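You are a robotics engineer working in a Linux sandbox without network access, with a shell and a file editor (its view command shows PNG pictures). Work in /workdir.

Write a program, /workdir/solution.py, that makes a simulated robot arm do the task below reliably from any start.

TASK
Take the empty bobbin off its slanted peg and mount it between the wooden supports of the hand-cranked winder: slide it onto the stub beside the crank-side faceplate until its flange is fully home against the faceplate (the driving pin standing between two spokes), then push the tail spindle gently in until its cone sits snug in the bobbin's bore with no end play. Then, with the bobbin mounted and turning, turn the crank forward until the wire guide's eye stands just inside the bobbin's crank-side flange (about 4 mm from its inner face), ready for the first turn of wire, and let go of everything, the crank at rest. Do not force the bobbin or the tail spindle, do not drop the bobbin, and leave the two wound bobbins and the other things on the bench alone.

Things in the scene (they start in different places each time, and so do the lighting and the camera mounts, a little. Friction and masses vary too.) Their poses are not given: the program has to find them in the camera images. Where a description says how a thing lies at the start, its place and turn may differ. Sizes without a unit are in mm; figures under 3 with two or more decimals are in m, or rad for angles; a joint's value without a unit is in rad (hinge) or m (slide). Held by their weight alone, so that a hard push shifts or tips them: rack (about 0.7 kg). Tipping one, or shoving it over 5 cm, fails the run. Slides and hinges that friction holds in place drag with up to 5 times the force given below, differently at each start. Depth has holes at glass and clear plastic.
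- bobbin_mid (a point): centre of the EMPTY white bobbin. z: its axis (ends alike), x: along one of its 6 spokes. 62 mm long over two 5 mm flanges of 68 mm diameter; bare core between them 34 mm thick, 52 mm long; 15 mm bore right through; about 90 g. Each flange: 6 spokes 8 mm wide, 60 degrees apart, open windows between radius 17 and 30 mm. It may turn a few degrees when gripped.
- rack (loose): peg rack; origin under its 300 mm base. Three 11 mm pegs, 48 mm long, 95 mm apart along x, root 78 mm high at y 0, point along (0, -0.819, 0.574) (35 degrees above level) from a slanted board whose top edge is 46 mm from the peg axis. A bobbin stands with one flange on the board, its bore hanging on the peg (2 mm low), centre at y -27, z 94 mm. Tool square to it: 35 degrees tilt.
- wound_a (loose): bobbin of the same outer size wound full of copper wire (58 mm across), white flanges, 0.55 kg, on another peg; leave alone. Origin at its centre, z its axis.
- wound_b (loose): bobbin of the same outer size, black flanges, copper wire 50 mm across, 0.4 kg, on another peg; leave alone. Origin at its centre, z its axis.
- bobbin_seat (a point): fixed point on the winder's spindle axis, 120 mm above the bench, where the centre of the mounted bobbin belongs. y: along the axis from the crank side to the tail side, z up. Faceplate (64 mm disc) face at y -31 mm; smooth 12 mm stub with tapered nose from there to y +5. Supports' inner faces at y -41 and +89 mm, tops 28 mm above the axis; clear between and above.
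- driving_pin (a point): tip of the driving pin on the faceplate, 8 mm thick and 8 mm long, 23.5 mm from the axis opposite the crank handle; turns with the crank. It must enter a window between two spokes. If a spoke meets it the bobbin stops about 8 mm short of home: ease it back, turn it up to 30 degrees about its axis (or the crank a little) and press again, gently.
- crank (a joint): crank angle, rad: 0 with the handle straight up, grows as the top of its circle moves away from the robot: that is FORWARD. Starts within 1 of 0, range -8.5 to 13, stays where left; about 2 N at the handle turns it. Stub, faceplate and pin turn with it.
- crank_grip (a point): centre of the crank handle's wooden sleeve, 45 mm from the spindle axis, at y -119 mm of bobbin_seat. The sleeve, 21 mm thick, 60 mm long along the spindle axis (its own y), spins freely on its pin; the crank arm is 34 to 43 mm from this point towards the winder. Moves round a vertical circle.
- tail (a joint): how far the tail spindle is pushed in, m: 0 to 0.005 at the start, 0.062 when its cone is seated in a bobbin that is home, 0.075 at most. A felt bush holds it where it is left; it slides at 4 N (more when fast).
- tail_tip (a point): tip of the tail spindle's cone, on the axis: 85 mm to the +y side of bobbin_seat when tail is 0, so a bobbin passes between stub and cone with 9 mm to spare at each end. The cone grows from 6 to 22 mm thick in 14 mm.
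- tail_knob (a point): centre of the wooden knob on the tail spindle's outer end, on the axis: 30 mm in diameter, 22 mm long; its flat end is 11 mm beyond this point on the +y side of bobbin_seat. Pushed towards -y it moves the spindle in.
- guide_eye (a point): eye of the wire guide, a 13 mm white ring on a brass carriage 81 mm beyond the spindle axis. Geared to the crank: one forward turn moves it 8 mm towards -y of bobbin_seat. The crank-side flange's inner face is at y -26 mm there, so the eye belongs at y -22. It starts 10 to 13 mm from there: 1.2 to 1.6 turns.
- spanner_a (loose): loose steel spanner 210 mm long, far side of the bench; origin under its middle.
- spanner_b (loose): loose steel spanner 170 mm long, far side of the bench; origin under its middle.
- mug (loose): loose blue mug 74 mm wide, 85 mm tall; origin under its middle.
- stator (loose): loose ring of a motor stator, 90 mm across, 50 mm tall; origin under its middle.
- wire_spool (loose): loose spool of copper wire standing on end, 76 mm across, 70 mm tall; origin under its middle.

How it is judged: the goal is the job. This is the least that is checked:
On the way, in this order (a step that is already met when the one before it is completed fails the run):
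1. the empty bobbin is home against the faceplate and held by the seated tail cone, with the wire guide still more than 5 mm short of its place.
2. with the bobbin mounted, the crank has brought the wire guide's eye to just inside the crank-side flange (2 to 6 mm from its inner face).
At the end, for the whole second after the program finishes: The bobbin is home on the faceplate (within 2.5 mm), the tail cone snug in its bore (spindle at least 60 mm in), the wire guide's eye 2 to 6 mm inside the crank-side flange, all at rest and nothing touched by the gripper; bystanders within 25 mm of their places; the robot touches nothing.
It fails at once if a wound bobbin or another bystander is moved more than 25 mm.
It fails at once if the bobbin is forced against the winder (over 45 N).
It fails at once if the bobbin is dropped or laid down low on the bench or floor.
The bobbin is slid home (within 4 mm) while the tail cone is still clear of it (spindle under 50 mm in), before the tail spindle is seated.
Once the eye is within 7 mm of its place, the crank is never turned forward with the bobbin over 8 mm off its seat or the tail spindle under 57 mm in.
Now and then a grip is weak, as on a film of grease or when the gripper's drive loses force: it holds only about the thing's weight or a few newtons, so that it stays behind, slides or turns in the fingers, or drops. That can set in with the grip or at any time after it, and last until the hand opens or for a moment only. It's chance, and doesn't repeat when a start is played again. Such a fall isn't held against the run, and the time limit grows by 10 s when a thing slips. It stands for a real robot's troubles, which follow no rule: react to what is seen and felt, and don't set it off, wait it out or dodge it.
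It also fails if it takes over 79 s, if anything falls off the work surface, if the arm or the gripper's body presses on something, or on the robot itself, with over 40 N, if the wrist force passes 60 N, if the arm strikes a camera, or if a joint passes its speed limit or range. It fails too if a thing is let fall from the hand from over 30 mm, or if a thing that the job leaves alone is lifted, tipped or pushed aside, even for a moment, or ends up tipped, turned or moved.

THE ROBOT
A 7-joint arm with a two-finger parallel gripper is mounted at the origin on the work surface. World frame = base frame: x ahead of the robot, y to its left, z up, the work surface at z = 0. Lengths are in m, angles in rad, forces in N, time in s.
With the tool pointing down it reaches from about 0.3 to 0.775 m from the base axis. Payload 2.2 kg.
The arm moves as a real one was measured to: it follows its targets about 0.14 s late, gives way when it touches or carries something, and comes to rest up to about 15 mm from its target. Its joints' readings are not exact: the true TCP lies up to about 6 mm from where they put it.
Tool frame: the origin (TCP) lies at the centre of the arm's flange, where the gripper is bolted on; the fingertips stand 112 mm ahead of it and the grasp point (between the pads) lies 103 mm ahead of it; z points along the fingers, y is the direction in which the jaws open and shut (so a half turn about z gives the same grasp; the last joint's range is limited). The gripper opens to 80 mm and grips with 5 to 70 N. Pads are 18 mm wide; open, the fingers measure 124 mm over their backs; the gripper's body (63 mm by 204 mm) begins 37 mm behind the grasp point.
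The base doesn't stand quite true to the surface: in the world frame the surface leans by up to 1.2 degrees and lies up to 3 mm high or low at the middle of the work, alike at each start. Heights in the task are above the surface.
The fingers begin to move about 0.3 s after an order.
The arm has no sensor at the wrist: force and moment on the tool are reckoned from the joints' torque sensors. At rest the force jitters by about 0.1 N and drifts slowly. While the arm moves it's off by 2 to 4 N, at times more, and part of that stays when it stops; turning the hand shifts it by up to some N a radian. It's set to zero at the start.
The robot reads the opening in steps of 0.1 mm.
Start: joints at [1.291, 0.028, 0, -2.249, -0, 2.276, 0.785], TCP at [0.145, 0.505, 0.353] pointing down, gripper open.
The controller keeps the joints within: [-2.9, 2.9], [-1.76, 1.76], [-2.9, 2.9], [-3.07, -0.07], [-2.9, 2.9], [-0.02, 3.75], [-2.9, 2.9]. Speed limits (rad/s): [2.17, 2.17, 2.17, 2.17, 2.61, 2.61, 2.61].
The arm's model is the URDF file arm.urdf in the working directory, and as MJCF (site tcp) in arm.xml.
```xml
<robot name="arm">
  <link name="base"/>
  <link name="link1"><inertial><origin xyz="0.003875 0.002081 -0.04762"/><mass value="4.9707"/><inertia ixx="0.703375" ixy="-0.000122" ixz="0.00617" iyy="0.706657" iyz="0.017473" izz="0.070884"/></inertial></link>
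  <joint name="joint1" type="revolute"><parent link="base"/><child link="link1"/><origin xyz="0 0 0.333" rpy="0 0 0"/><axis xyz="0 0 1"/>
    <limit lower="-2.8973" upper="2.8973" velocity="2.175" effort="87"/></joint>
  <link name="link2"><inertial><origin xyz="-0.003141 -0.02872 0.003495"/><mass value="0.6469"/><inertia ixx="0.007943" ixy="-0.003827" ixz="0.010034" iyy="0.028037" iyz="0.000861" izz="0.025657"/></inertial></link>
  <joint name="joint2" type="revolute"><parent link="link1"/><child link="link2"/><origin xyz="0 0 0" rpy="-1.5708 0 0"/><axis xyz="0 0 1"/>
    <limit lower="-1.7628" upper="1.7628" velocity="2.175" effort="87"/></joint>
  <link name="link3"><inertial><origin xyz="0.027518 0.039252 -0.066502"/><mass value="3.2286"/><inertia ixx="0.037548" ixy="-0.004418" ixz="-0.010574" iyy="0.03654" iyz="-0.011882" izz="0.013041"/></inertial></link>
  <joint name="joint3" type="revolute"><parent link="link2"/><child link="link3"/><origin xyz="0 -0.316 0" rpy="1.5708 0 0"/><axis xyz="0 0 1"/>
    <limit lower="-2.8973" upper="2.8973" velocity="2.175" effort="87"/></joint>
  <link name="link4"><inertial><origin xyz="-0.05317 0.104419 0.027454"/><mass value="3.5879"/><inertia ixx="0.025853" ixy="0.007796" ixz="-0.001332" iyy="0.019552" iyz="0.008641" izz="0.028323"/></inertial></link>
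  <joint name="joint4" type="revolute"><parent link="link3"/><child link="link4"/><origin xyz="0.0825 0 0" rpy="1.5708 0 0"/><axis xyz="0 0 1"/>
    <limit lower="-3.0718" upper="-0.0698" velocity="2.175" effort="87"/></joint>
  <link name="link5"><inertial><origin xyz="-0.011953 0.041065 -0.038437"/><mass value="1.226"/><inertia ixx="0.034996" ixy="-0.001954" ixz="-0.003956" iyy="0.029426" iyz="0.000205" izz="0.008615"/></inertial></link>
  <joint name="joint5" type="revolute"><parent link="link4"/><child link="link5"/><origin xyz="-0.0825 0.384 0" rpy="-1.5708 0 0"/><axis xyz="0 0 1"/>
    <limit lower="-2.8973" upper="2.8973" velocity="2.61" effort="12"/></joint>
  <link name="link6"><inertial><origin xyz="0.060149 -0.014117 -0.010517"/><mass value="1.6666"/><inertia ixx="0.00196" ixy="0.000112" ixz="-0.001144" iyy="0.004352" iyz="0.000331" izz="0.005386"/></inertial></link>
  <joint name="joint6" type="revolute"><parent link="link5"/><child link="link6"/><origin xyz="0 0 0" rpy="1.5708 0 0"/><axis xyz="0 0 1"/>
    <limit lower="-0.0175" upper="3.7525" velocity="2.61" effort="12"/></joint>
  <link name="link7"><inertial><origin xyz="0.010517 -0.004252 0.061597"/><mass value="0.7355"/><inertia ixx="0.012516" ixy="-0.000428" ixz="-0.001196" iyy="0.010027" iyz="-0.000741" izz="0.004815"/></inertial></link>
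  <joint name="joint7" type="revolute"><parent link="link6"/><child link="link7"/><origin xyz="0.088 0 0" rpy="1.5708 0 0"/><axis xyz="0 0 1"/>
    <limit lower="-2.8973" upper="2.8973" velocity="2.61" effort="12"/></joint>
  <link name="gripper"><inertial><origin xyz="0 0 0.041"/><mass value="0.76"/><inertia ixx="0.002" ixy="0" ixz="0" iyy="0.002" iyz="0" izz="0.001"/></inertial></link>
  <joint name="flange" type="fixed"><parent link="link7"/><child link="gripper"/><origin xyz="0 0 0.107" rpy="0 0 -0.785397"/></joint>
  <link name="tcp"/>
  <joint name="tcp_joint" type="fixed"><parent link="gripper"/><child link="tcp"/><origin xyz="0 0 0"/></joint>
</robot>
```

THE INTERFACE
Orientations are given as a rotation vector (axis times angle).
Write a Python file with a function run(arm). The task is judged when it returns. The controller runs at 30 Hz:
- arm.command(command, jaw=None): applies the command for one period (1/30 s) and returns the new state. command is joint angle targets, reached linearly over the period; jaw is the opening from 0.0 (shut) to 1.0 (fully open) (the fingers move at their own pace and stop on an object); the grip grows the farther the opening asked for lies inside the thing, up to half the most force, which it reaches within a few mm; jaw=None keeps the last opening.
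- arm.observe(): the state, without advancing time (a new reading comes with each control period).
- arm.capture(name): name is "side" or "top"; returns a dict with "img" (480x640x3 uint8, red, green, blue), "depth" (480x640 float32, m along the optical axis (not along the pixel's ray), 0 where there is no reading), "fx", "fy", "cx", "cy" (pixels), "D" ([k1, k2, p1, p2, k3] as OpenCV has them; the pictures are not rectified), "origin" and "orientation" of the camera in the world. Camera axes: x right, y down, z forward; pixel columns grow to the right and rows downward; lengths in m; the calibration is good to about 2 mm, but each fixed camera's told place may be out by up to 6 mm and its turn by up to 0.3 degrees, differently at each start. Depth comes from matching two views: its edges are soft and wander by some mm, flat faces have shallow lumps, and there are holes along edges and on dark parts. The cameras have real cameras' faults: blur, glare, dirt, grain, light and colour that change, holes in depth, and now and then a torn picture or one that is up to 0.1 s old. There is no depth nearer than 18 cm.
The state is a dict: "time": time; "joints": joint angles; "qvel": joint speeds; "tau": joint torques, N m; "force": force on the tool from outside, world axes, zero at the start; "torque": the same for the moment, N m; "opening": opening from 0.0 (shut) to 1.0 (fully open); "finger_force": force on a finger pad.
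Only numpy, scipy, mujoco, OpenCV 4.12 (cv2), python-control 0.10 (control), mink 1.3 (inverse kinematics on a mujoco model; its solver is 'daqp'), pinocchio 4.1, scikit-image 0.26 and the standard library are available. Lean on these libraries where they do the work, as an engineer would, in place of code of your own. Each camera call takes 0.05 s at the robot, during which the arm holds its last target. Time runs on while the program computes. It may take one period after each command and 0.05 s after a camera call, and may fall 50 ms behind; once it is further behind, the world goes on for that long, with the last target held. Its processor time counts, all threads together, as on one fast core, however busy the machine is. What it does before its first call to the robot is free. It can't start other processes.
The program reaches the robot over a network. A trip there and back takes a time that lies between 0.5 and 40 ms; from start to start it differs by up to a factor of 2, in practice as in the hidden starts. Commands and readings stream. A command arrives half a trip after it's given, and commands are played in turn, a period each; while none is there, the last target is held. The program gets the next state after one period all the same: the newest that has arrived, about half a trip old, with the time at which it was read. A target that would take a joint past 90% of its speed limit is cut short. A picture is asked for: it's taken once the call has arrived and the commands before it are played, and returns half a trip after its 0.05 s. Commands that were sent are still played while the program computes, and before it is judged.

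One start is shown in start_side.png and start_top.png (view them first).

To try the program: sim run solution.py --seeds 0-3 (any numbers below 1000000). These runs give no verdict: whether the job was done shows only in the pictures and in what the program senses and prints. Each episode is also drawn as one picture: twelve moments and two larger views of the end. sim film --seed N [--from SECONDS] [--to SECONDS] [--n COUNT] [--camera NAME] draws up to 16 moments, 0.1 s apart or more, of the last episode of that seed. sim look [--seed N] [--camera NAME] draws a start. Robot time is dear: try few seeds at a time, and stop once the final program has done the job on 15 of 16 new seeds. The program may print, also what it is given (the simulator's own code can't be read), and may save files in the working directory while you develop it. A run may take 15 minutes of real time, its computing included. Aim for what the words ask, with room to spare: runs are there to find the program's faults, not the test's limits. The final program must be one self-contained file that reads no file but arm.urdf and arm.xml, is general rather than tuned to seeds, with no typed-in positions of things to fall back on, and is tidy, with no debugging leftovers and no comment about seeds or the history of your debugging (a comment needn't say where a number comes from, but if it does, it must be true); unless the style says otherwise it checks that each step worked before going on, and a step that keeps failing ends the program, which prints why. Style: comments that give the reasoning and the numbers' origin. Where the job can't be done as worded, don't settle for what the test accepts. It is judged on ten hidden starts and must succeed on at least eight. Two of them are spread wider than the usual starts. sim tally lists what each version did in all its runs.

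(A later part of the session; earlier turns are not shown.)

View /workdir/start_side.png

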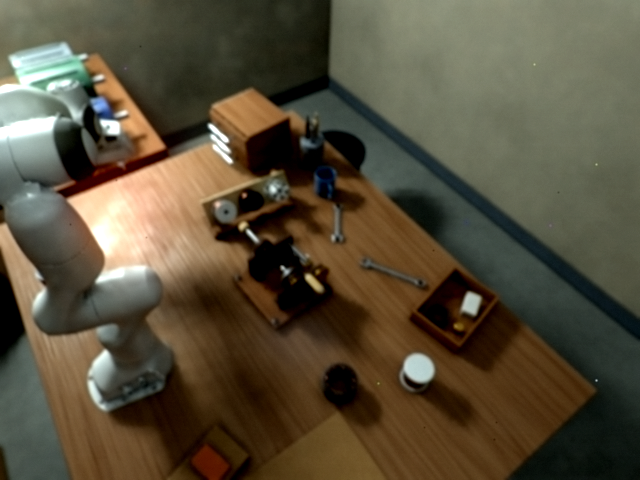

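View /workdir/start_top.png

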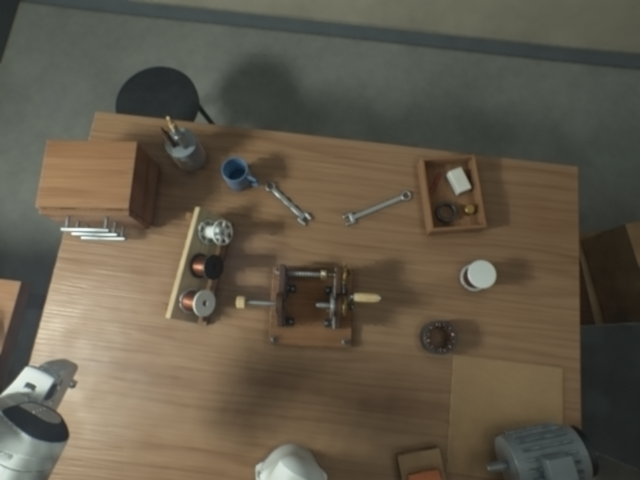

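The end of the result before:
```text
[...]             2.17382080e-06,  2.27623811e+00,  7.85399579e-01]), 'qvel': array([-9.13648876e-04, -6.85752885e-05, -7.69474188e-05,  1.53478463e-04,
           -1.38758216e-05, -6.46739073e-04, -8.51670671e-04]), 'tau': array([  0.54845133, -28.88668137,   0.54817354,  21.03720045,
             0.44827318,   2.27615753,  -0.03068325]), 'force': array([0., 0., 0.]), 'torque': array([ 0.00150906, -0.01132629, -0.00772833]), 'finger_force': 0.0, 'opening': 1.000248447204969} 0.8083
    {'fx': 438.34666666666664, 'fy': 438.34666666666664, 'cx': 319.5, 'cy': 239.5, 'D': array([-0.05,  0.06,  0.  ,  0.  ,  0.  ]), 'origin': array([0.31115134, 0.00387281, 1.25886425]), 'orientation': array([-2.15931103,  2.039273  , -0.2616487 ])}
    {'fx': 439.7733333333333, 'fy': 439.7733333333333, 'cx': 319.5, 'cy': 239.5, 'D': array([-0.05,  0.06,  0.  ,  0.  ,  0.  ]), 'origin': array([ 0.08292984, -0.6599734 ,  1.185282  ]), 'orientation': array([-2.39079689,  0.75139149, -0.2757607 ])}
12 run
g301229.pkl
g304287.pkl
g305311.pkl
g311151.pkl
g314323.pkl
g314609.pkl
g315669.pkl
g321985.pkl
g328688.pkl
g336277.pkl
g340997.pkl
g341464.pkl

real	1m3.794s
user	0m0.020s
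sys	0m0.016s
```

```bash
cd /workdir; i=0; for k in 321985 304287 315669 328688 305311 314323 341464 301229 336277 314609 340997 311151; do mv data/g$k.pkl data/s$i.pkl; i=$((i+1)); done
cat > dev/v1.py <<'E'
import pickle,numpy as np,cv2
from scipy.spatial.transform import Rotation as R
def proj(c,P):
    Rm=R.from_rotvec(c['orientation']).as_matrix()
    K=np.array([[c['fx'],0,c['cx']],[0,c['fy'],c['cy']],[0,0,1]])
    return cv2.projectPoints((np.atleast_2d(P)-c['origin'])@Rm,np.zeros(3),np.zeros(3),K,c['D'])[0][:,0]
if __name__=='__main__':
  for cam in('top','side'):
    T=[]
    for s in range(12):
        C=pickle.load(open(f'data/s{s}.pkl','rb'))[cam]
        im=np.median([c['img'] for c in C],0).astype(np.uint8)
        u,v=proj(C[0],[.52,.1,.1])[0].astype(int)
        T.append(cv2.resize(im[v-70:v+70,u-120:u+120],None,fx=2.6,fy=2.6,interpolation=cv2.INTER_CUBIC))
    cv2.imwrite(f'pics/m_{cam}.png',np.vstack([np.hstack(T[i:i+3]) for i in range(0,12,3)])[...,::-1])
E
python dev/v1.py
```

View /workdir/pics/m_top.png

View /workdir/pics/m_side.png

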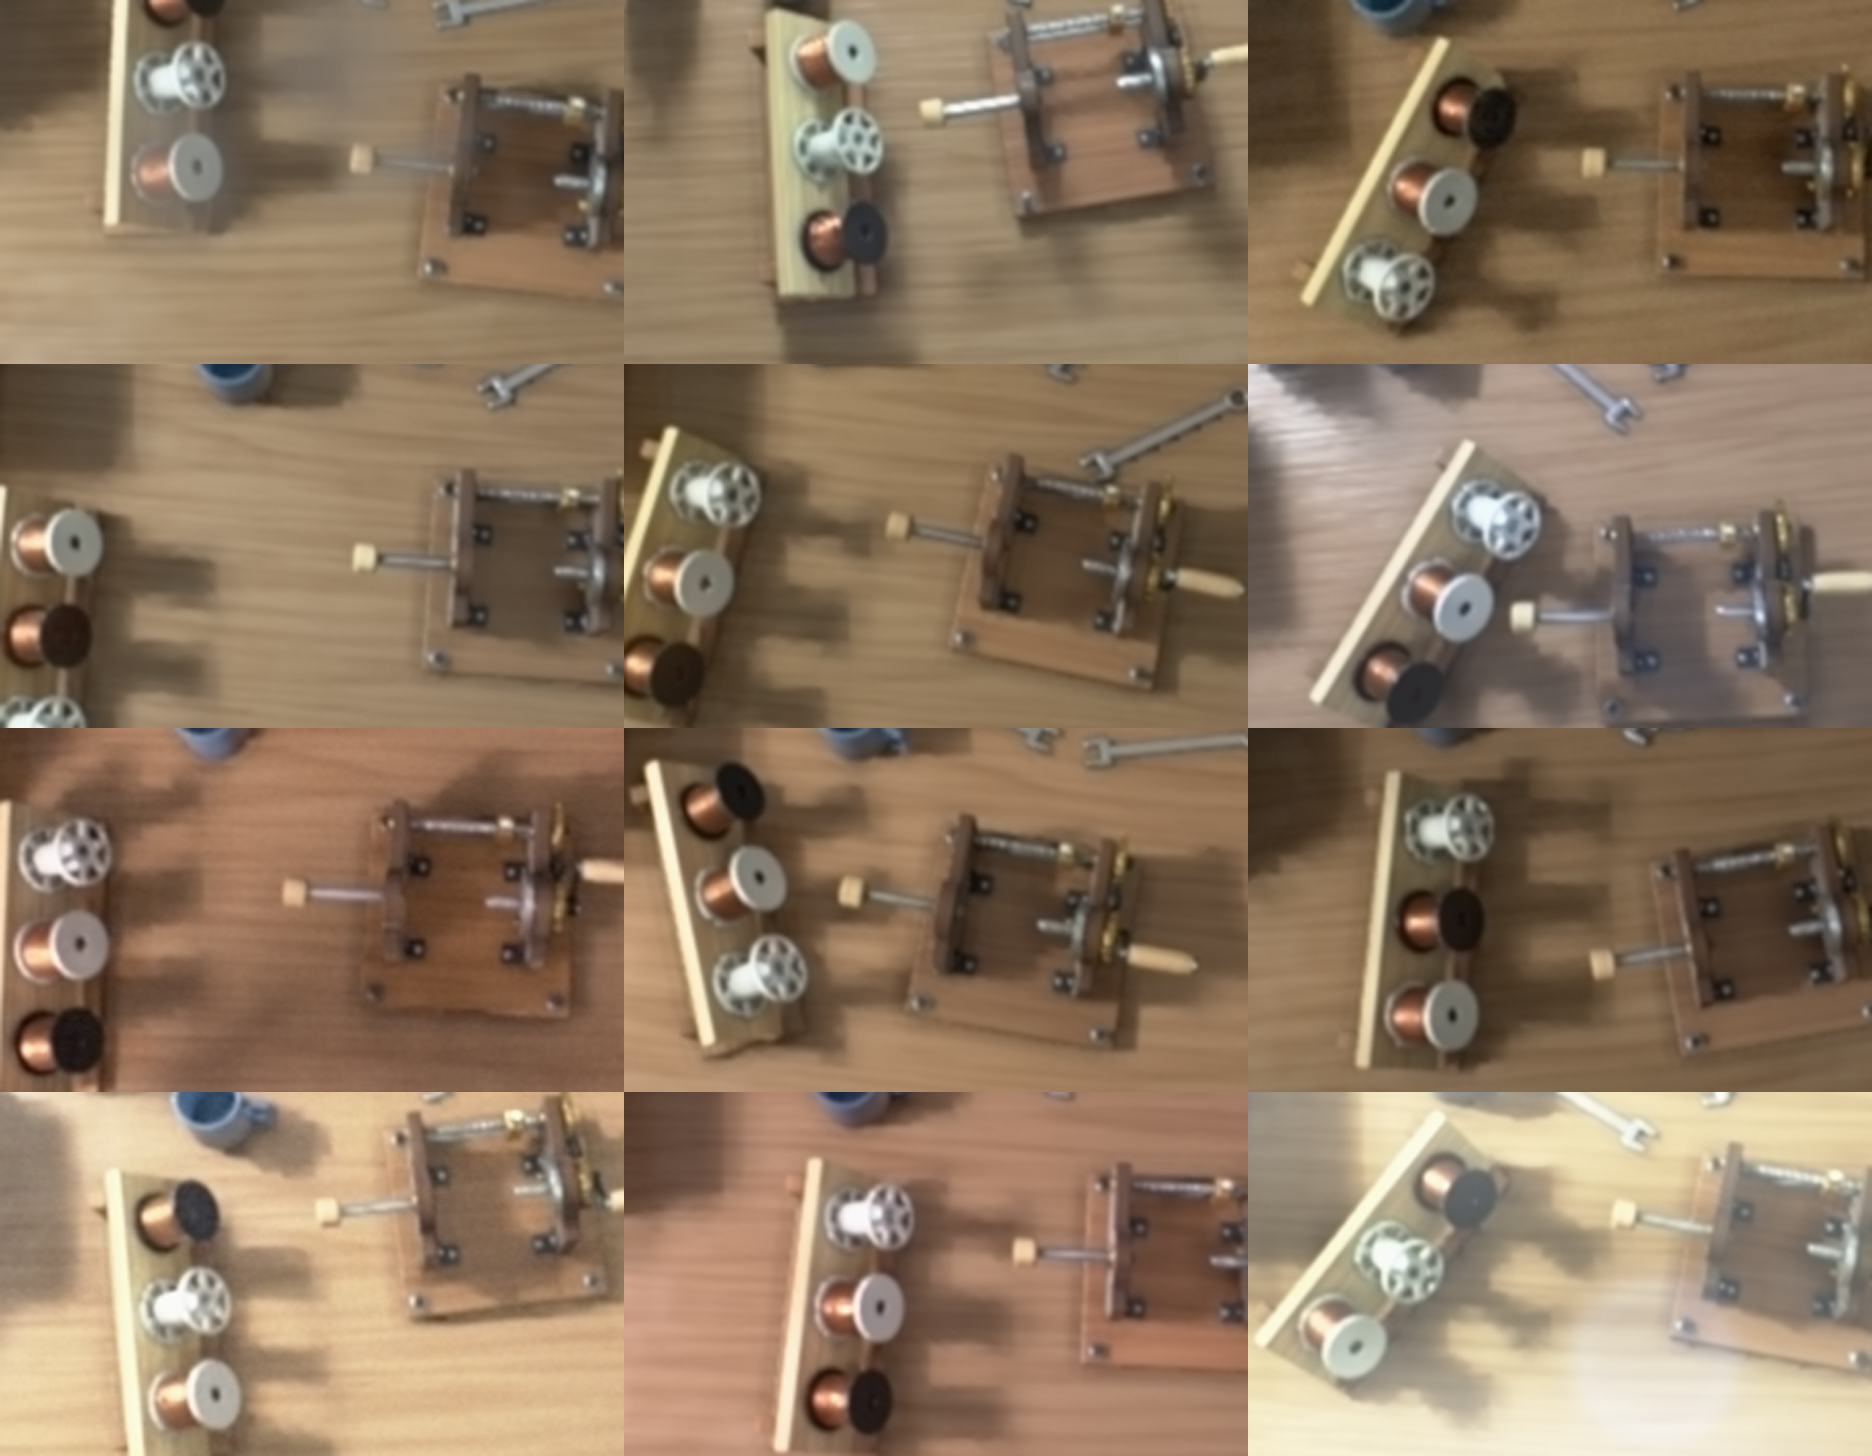

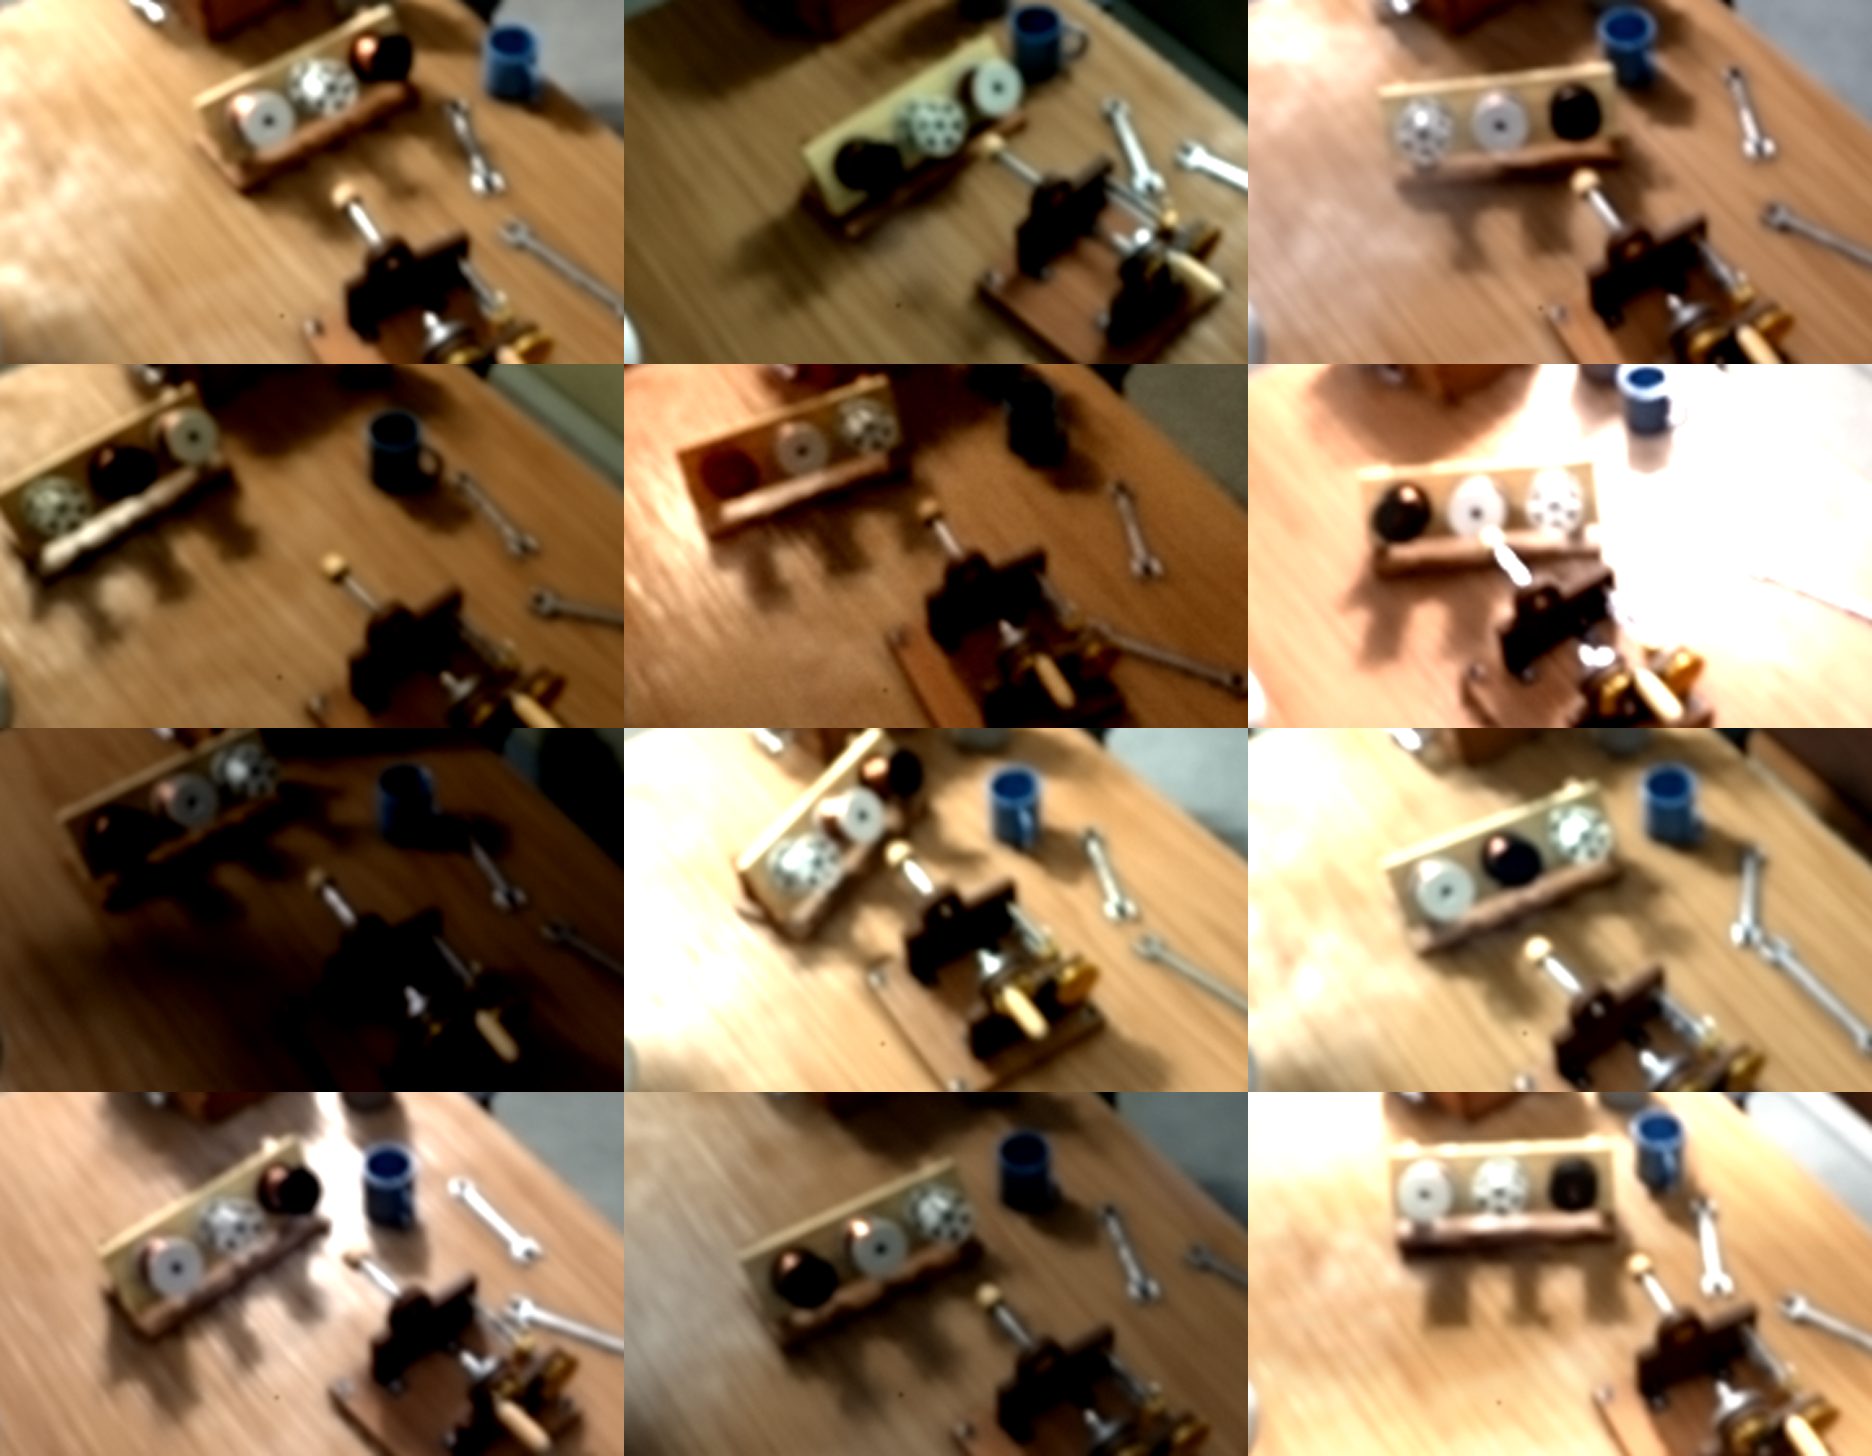

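```bash
cd /workdir; cat > dev/v2.py <<'E'
import pickle,numpy as np,cv2,sys
sys.path.insert(0,'dev')
from v1 import *
import matplotlib; matplotlib.use('Agg'); import matplotlib.pyplot as plt
def cloud(c,d):
    K=np.array([[c['fx'],0,c['cx']],[0,c['fy'],c['cy']],[0,0,1]])
    uv=np.stack(np.meshgrid(np.arange(640.),np.arange(480.)),-1).reshape(-1,1,2)
    n=cv2.undistortPoints(uv,K,c['D']).reshape(480,640,2)
    r=np.dstack([n,np.ones((480,640))])
    return (r*d[...,None])@R.from_rotvec(c['orientation']).as_matrix().T+c['origin']
if __name__=='__main__':
  fig,ax=plt.subplots(4,3,figsize=(21,16))
  for j,s in enumerate((0,1,7)):
    D=pickle.load(open(f'data/s{s}.pkl','rb'))
    for i,cam in enumerate(('top','side')):
        C=D[cam]
        ds=np.array([c['depth'] for c in C]); ds[ds==0]=np.nan
        u,v=proj(C[0],[.55,.08,.1])[0].astype(int)
        for k,d in enumerate((ds[0],np.nanmedian(ds,0))):
            P=cloud(C[0],d)
            ax[2*i+k,j].imshow(P[v-70:v+70,u-120:u+120,2],vmin=-.01,vmax=.19,cmap='turbo')
  plt.tight_layout();plt.savefig('pics/d.png',dpi=90)
  T=[]
  for s,(x,y) in ((1,(.56,-.06)),(4,(.5,-.02)),(7,(.5,.0)),(6,(.52,-.03))):
    C=pickle.load(open(f'data/s{s}.pkl','rb'))['top']
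    im=np.mean([c['img'] for c in C],0).astype(np.uint8)
    u,v=proj(C[0],[x,y,.1])[0].astype(int)
    T.append(cv2.resize(im[v-50:v+50,u-80:u+80],None,fx=6,fy=6,interpolation=cv2.INTER_CUBIC))
  cv2.imwrite(f'pics/w.png',np.vstack([np.hstack(T[i:i+2]) for i in range(0,4,2)])[...,::-1])
E
python dev/v2.py 2>/dev/null
```

View /workdir/pics/d.png

View /workdir/pics/w.png

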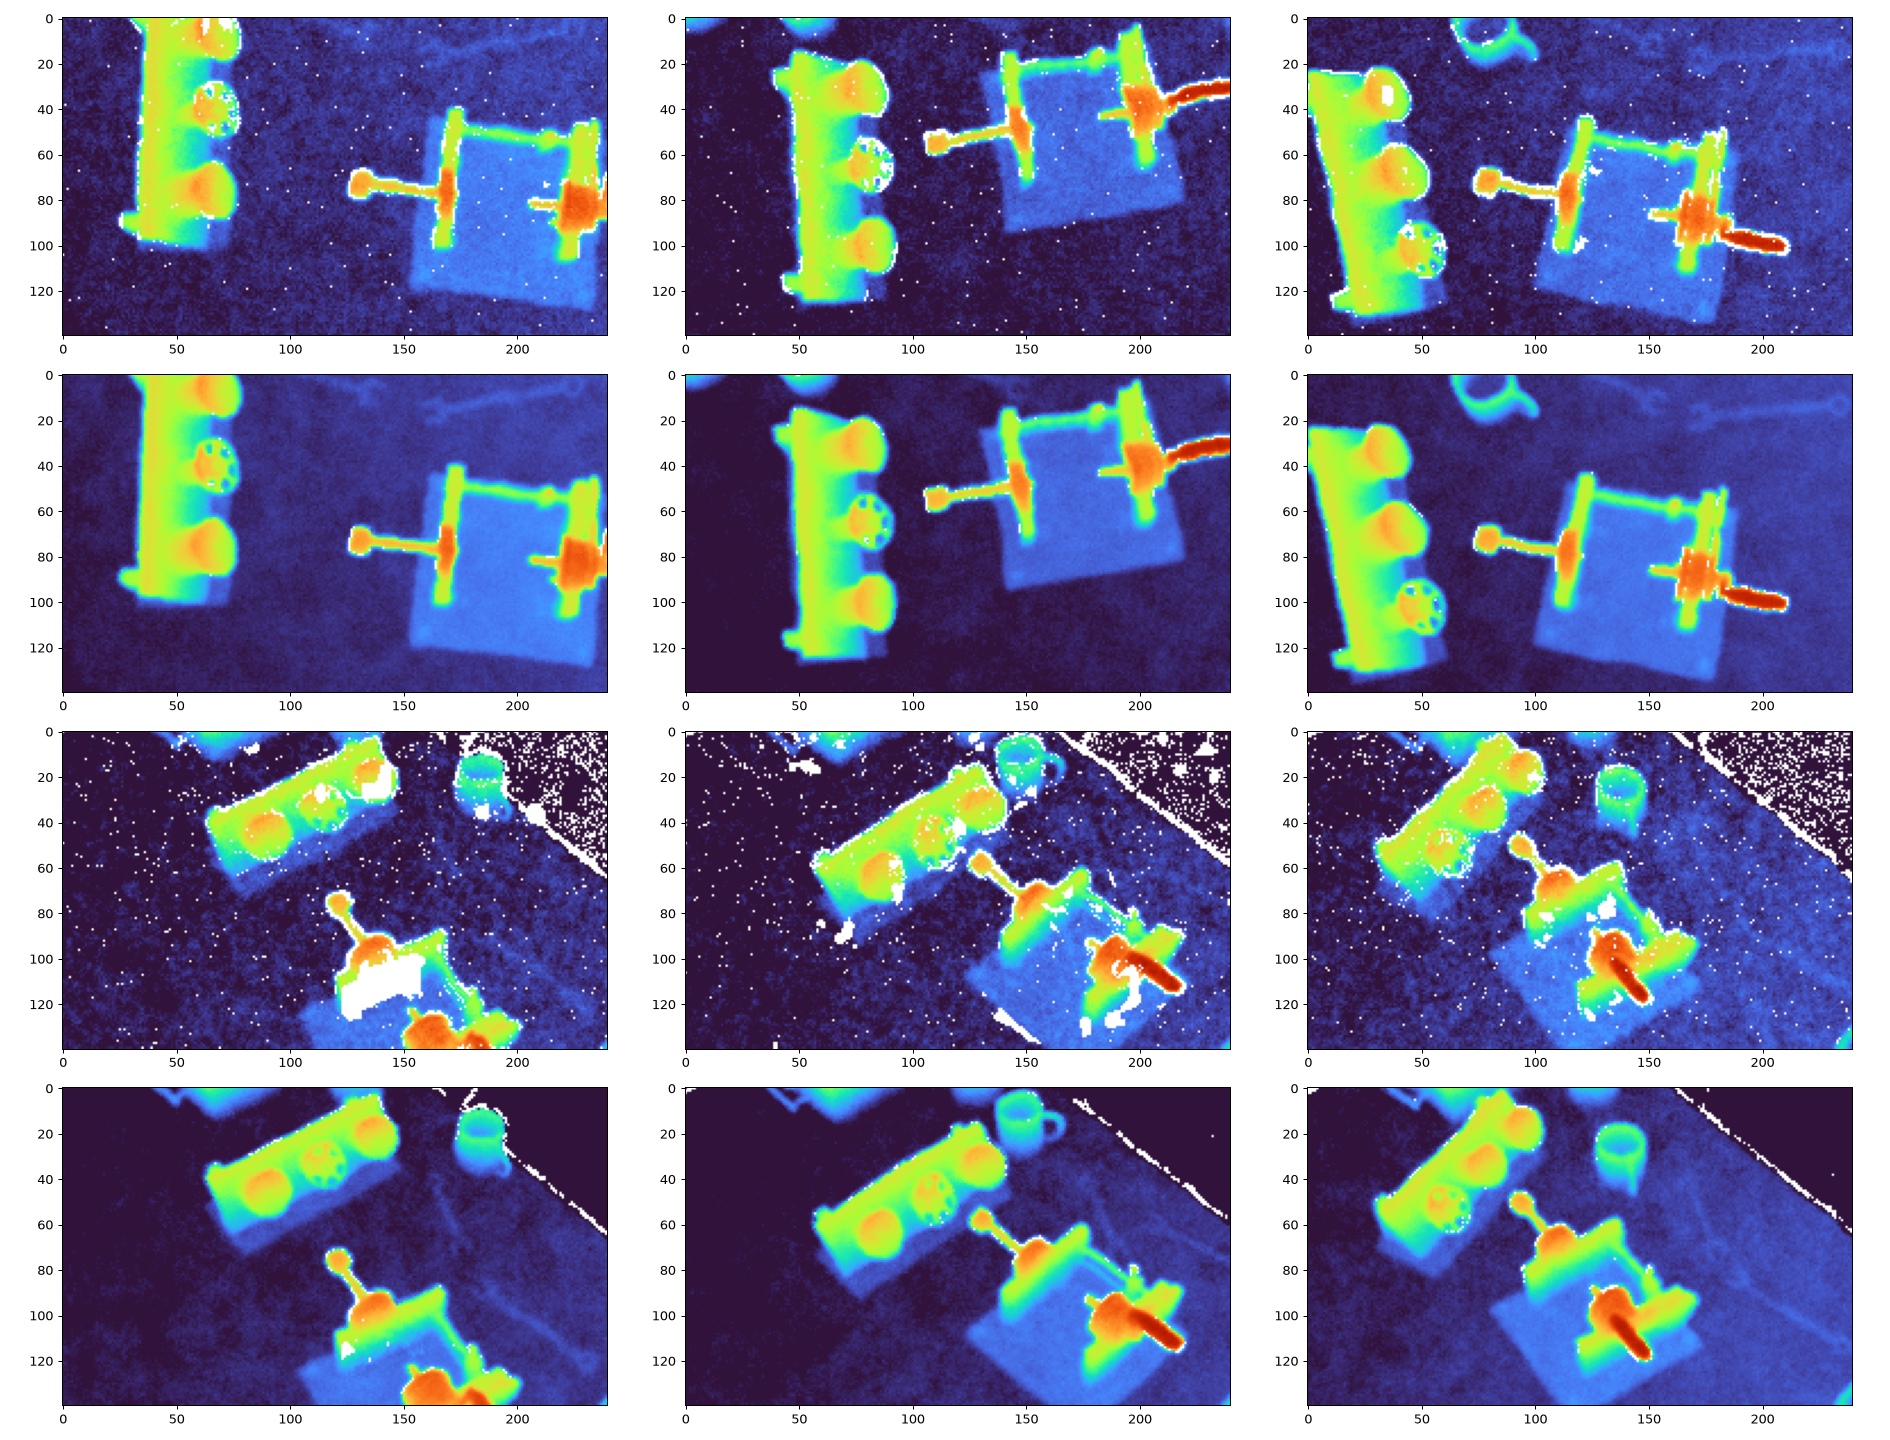

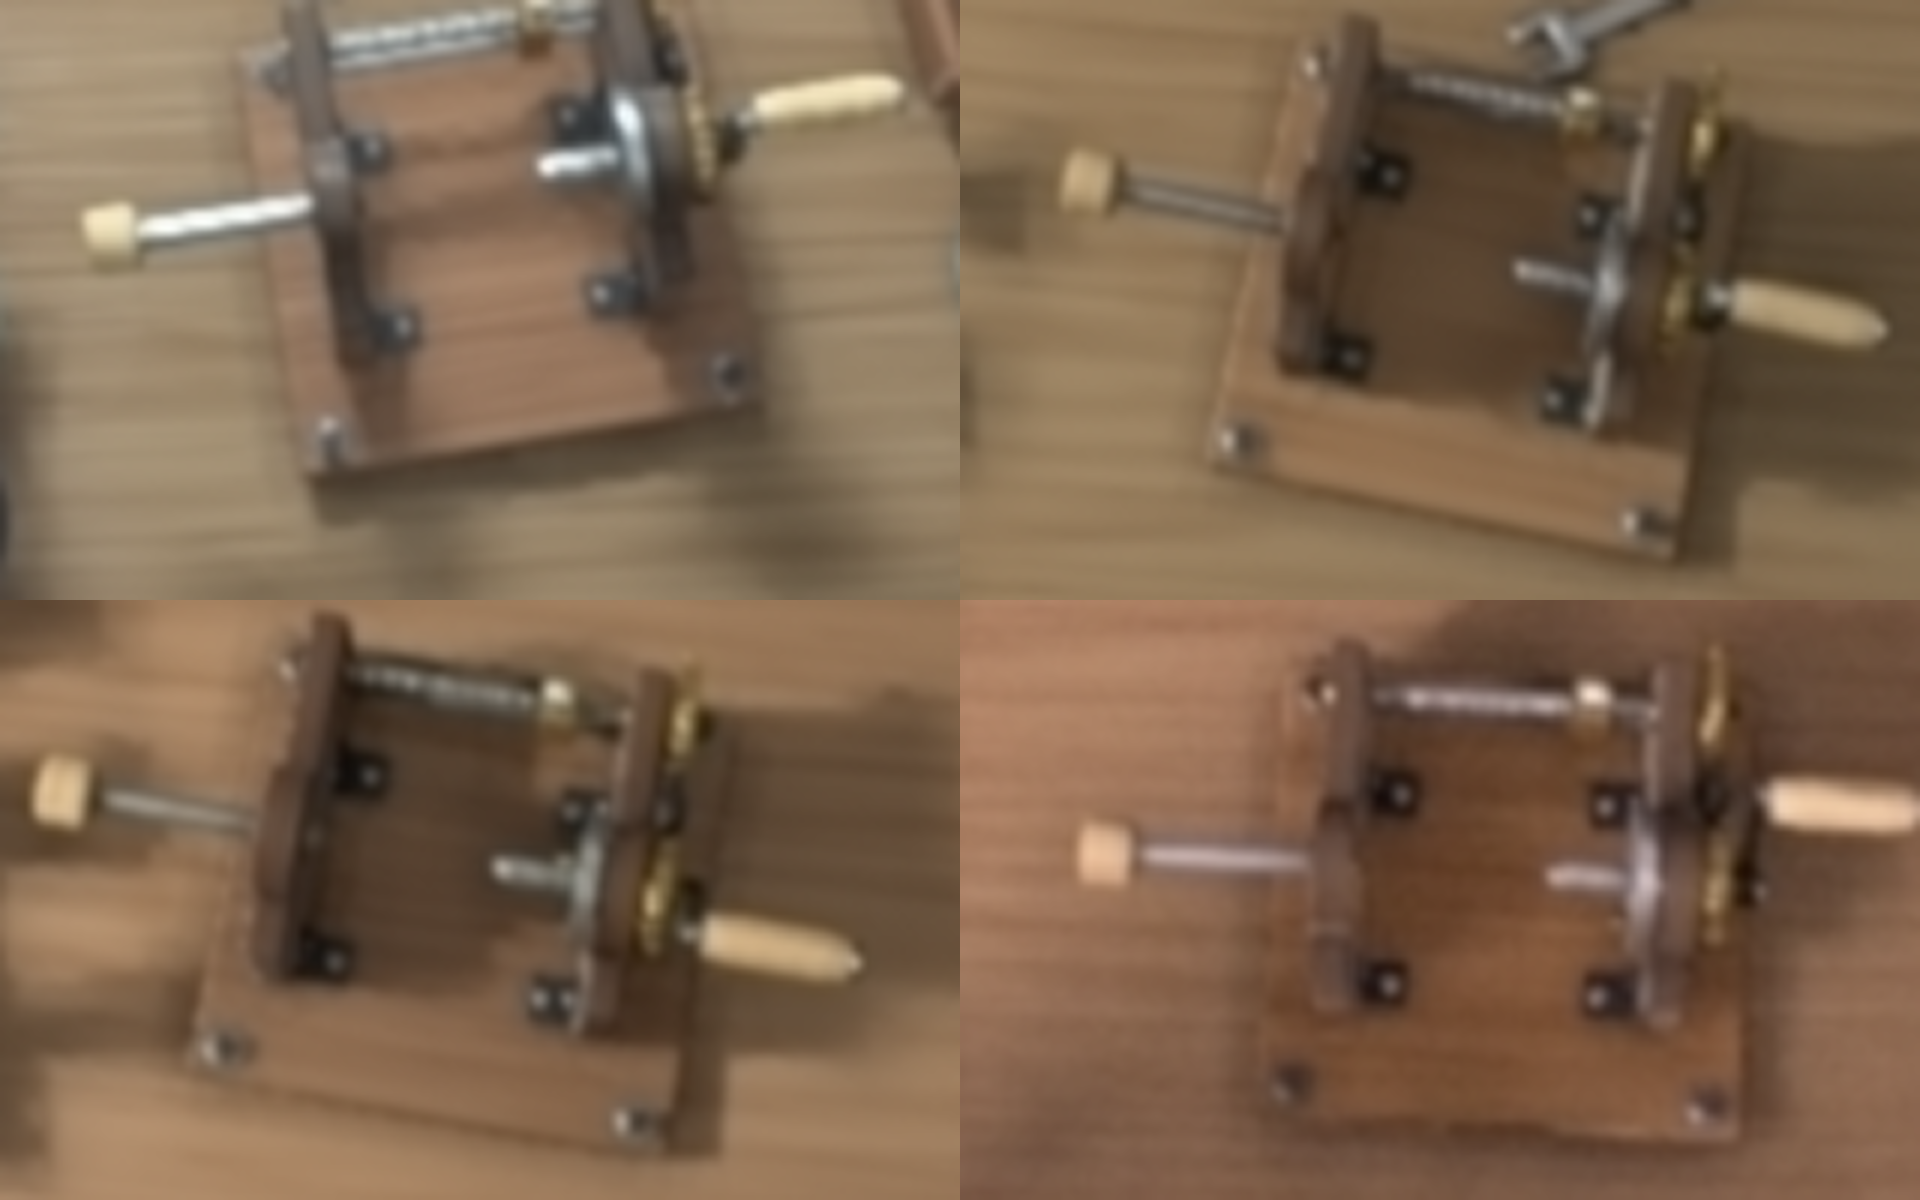

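```bash
cd /workdir; cat > dev/v3.py <<'E'
import sys,warnings; warnings.simplefilter('ignore')
sys.path.insert(0,'dev')
from v2 import *
def load(s,cam):
    C=pickle.load(open(f'data/s{s}.pkl','rb'))[cam]
    ds=np.array([c['depth'] for c in C]); ds[ds==0]=np.nan
    return C[0],np.nanmedian(ds,0),ds
def plane(P):
    p=P.reshape(-1,3); p=p[(p[:,0]>.2)&(p[:,0]<.8)&(abs(p[:,1])<.45)&(abs(p[:,2])<.03)]
    A=np.c_[p[:,0]-.5,p[:,1],np.ones(len(p))]; m=np.ones(len(p),bool)
    for t in(.01,.005,.003,.003):
        k=np.linalg.lstsq(A[m],p[m,2],rcond=None)[0]; r=p[:,2]-A@k; m=abs(r)<t
    return k,r[m].std()
if __name__=='__main__':
  for s in range(12):
    o=[]
    for cam in('top','side'):
        c,d,ds=load(s,cam); k,sd=plane(cloud(c,d)); o+=[*np.degrees(k[:2]),k[2]*1e3,sd*1e3]
    print(s,np.round(o,2))
  fig,ax=plt.subplots(2,2,figsize=(20,16))
  for i,cam in enumerate(('top','side')):
    c,d,ds=load(2,cam);P=cloud(c,d);k,_=plane(P)
    h=P[...,2]-(k[0]*(P[...,0]-.5)+k[1]*P[...,1]+k[2])
    ax[0,i].imshow(h,vmin=-.004,vmax=.004,cmap='RdBu')
    m=(h>.01)&(abs(P[...,0]-.52)<.2)&(abs(P[...,1]-.08)<.3)
    o=np.argsort(h[m]); ax[1,i].scatter(-P[m][o,1],P[m][o,0],c=h[m][o],s=14,cmap='turbo',vmin=0,vmax=.19);ax[1,i].set_aspect(1);ax[1,i].grid()
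  plt.tight_layout();plt.savefig('pics/d.png',dpi=90)
E
python dev/v3.py
```

View /workdir/pics/d.png

```text
0 [ 0.51 -0.96 -1.19  1.41  0.3  -0.92 -4.4   1.51]
1 [ 0.47 -0.77 -7.11  1.42  0.49 -1.09 -4.18  1.51]
2 [ 0.7  -1.   -1.27  1.41  0.83 -0.96  2.21  1.5 ]
3 [ 0.53 -1.24  1.25  1.43  0.63 -1.39 -4.27  1.5 ]
4 [ 0.45 -1.05 -6.05  1.44  0.45 -0.94 -1.88  1.51]
5 [ 0.53 -1.03 -3.18  1.43  0.53 -0.9   3.73  1.5 ]
6 [ 0.58 -1.33 -1.66  1.42  0.78 -1.07  2.89  1.51]
7 [ 0.74 -1.09 -2.29  1.4   0.59 -1.04  1.03  1.5 ]
8 [ 0.53 -1.03  0.86  1.42  0.45 -1.18 -2.84  1.52]
9 [ 0.56 -1.1  -5.3   1.43  0.41 -0.81 -6.02  1.52]
10 [ 0.47 -0.83 -3.16  1.44  0.4  -0.85  0.16  1.51]
11 [ 0.35 -1.09 -2.6   1.44  0.57 -0.96  4.05  1.51]
```

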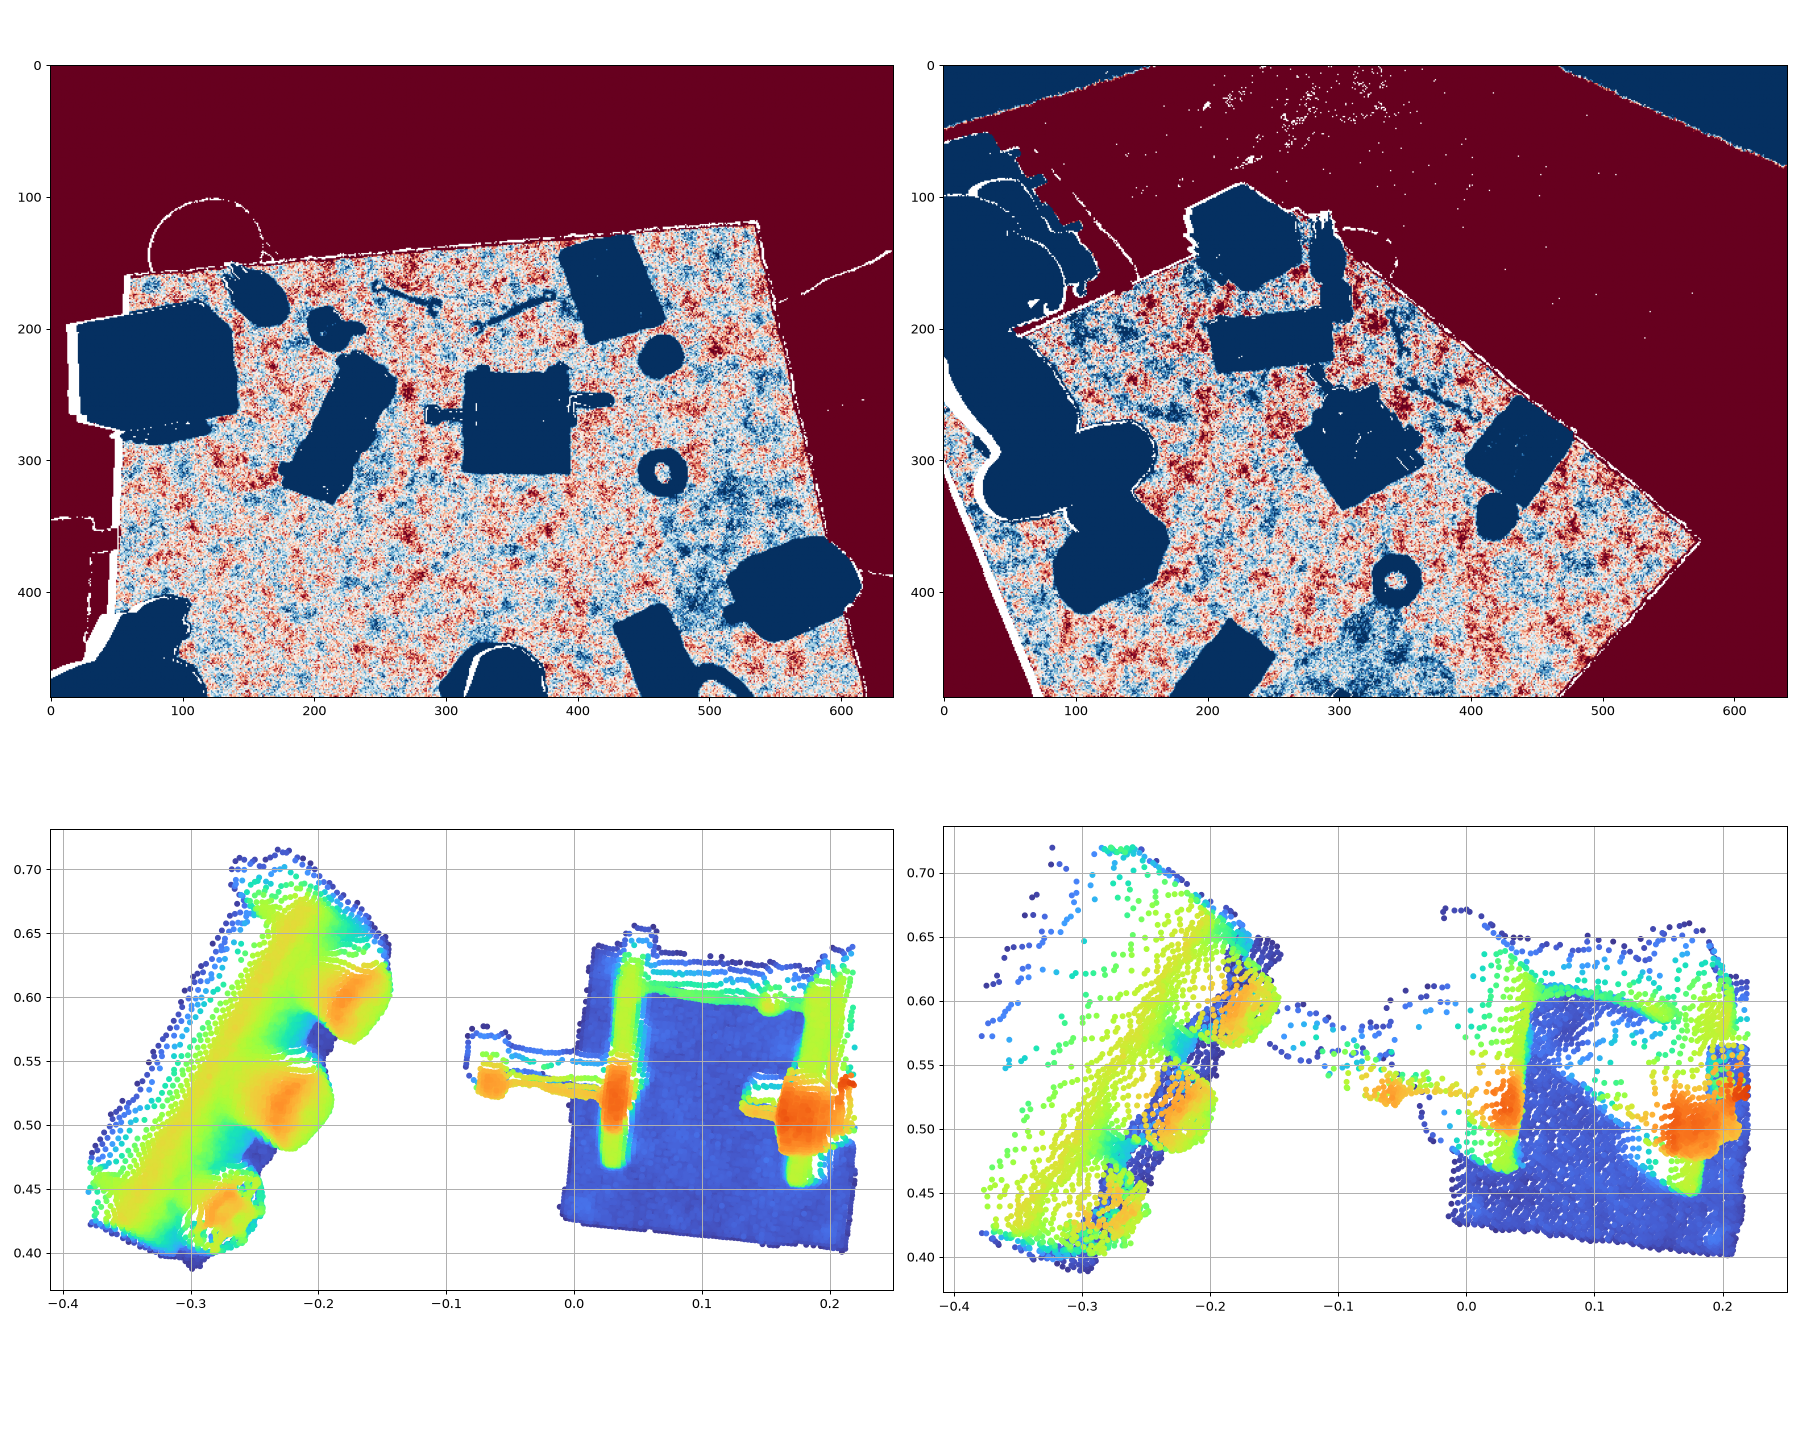

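```bash
cd /workdir; cat > dev/exp1.py <<'E'
import numpy as np, pickle, mujoco, mink
from scipy.spatial.transform import Rotation as R, Slerp
m=mujoco.MjModel.from_xml_path('arm.xml'); d=mujoco.MjData(m)
def fk(q):
    d.qpos[:]=q; mujoco.mj_kinematics(m,d); Rm=d.site_xmat[0].reshape(3,3).copy(); return d.site_xpos[0]+Rm[:,2]*.103,Rm
cfg=mink.Configuration(m); task=mink.FrameTask('tcp','site',1.,.5,lm_damping=1e-6); post=mink.PostureTask(m,[1e-4,1e-4,2e-2,1e-4,1e-4,1e-4,1e-4]); post.set_target(np.array([0,0,0,-2.2,0,2.2,.8]))
def ik(p,Rm,q):
    cfg.update(q); task.set_target(mink.SE3.from_rotation_and_translation(mink.SO3.from_matrix(Rm),p-.103*Rm[:,2]))
    for i in range(2): cfg.integrate_inplace(mink.solve_ik(cfg,[task,post],1.,'daqp',1e-8),1.)
    return cfg.q.copy()
def run(arm):
    s=arm.observe(); q=s['joints'].copy(); log=[]; shots=[]
    cur=list(fk(q))
    def step(p,Rm,jaw=None):
        nonlocal q,s
        q=ik(p,Rm,q); s=arm.command(q,jaw); log.append(dict(s,cmd=q,p=p,pm=fk(s['joints'])[0]))
    def move(p,Rm,T,jaw=None,hold=0):
        sl=Slerp([0,1],R.from_matrix([cur[1],Rm])); n=int(T*30); p=np.array(p)
        for i in range(1,n+1):
            u=i/n;u=u**3*(10-15*u+6*u*u); step(cur[0]+u*(p-cur[0]),sl(min(u,1)).as_matrix(),jaw)
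        for i in range(int(hold*30)): step(p,Rm)
        cur[:]=p,Rm
    def shot():
        shots.append(dict(s=s,top=[arm.capture('top') for i in range(4)],side=[arm.capture('side') for i in range(4)]))
    def ori(z,x):
        z=np.array(z,float);x=np.array(x,float);return np.c_[x,np.cross(z,x),z]
    print(cur)
    down=ori([0,0,-1],[0,1,0]); tilt=ori([0,-.5736,-.8192],[0,.8192,-.5736])
    move([.52,.33,.2],tilt,2,.7,1); shot()
    move([.52,-.03,.24],down,2,.43,1); shot()
    move([.33,.15,.24],down,1.5,0,.3)
    move([.33,.15,.03],down,1.5,0,.7); shot()
    p=cur[0].copy(); f0=s['force'].copy()
    for i in range(150):
        p=p-[0,0,.0004]; step(p,down)
        if s['force'][2]-f0[2]>20:break
    cur[0]=p; move(p,down,.5); move(p+[.008,0,0],down,.7); move(p+[0,.008,0],down,.7); move(p+[0,0,.05],down,1,hold=.5)
    for dv in([.001,0,0],[.001,0,0],[.002,0,0],[-.004,0,0],[0,.001,0],[0,.001,0],[0,-.002,0],[0,0,.001],[0,0,.001],[0,0,-.002]): move(cur[0]+dv,down,.1,hold=.4)
    pickle.dump((log,shots),open('/workdir/data/e1_%d.pkl'%(shots[0]['top'][0]['origin'][0]*1e6),'wb'))
E
sim run dev/exp1.py --seeds 0-1; ls data pics
```

```text
seed 0: ran (25.88 s, 0.29 s of it while the program computed)
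  peaks (forces smoothed over 0.04 s; joint_speed as a share of its limit): {'wrist_N': 40.68, 'joint_speed': 0.91}
  printed:
    [array([0.14557523, 0.50459139, 0.2503804 ]), array([[ 2.77205049e-01,  9.60810783e-01,  9.22065150e-06],
           [ 9.60810782e-01, -2.77205049e-01, -4.11082943e-05],
           [-3.69412813e-05,  2.02547281e-05, -9.99999999e-01]])]
seed 1: ran (25.83 s, 0.17 s of it while the program computed)
  peaks (forces smoothed over 0.04 s; joint_speed as a share of its limit): {'wrist_N': 41.08, 'joint_speed': 0.91}
  printed:
    [array([0.14557581, 0.50459148, 0.25037841]), array([[ 2.77201110e-01,  9.60811919e-01,  9.32349359e-06],
           [ 9.60811919e-01, -2.77201110e-01, -3.89024289e-05],
           [-3.47934346e-05,  1.97419202e-05, -9.99999999e-01]])]
seed 0 drawn, picture: /workdir/pics/film_14_0.png
seed 1 drawn, picture: /workdir/pics/film_14_1.png
2 run
data:
e1_304287.pkl
e1_321985.pkl
s0.pkl
s1.pkl
s10.pkl
s11.pkl
s2.pkl
s3.pkl
s4.pkl
s5.pkl
s6.pkl
s7.pkl
s8.pkl
s9.pkl

pics:
d.png
film_14_0.png
film_14_1.png
look_1.png
look_2.png
m_side.png
m_top.png
w.png
```

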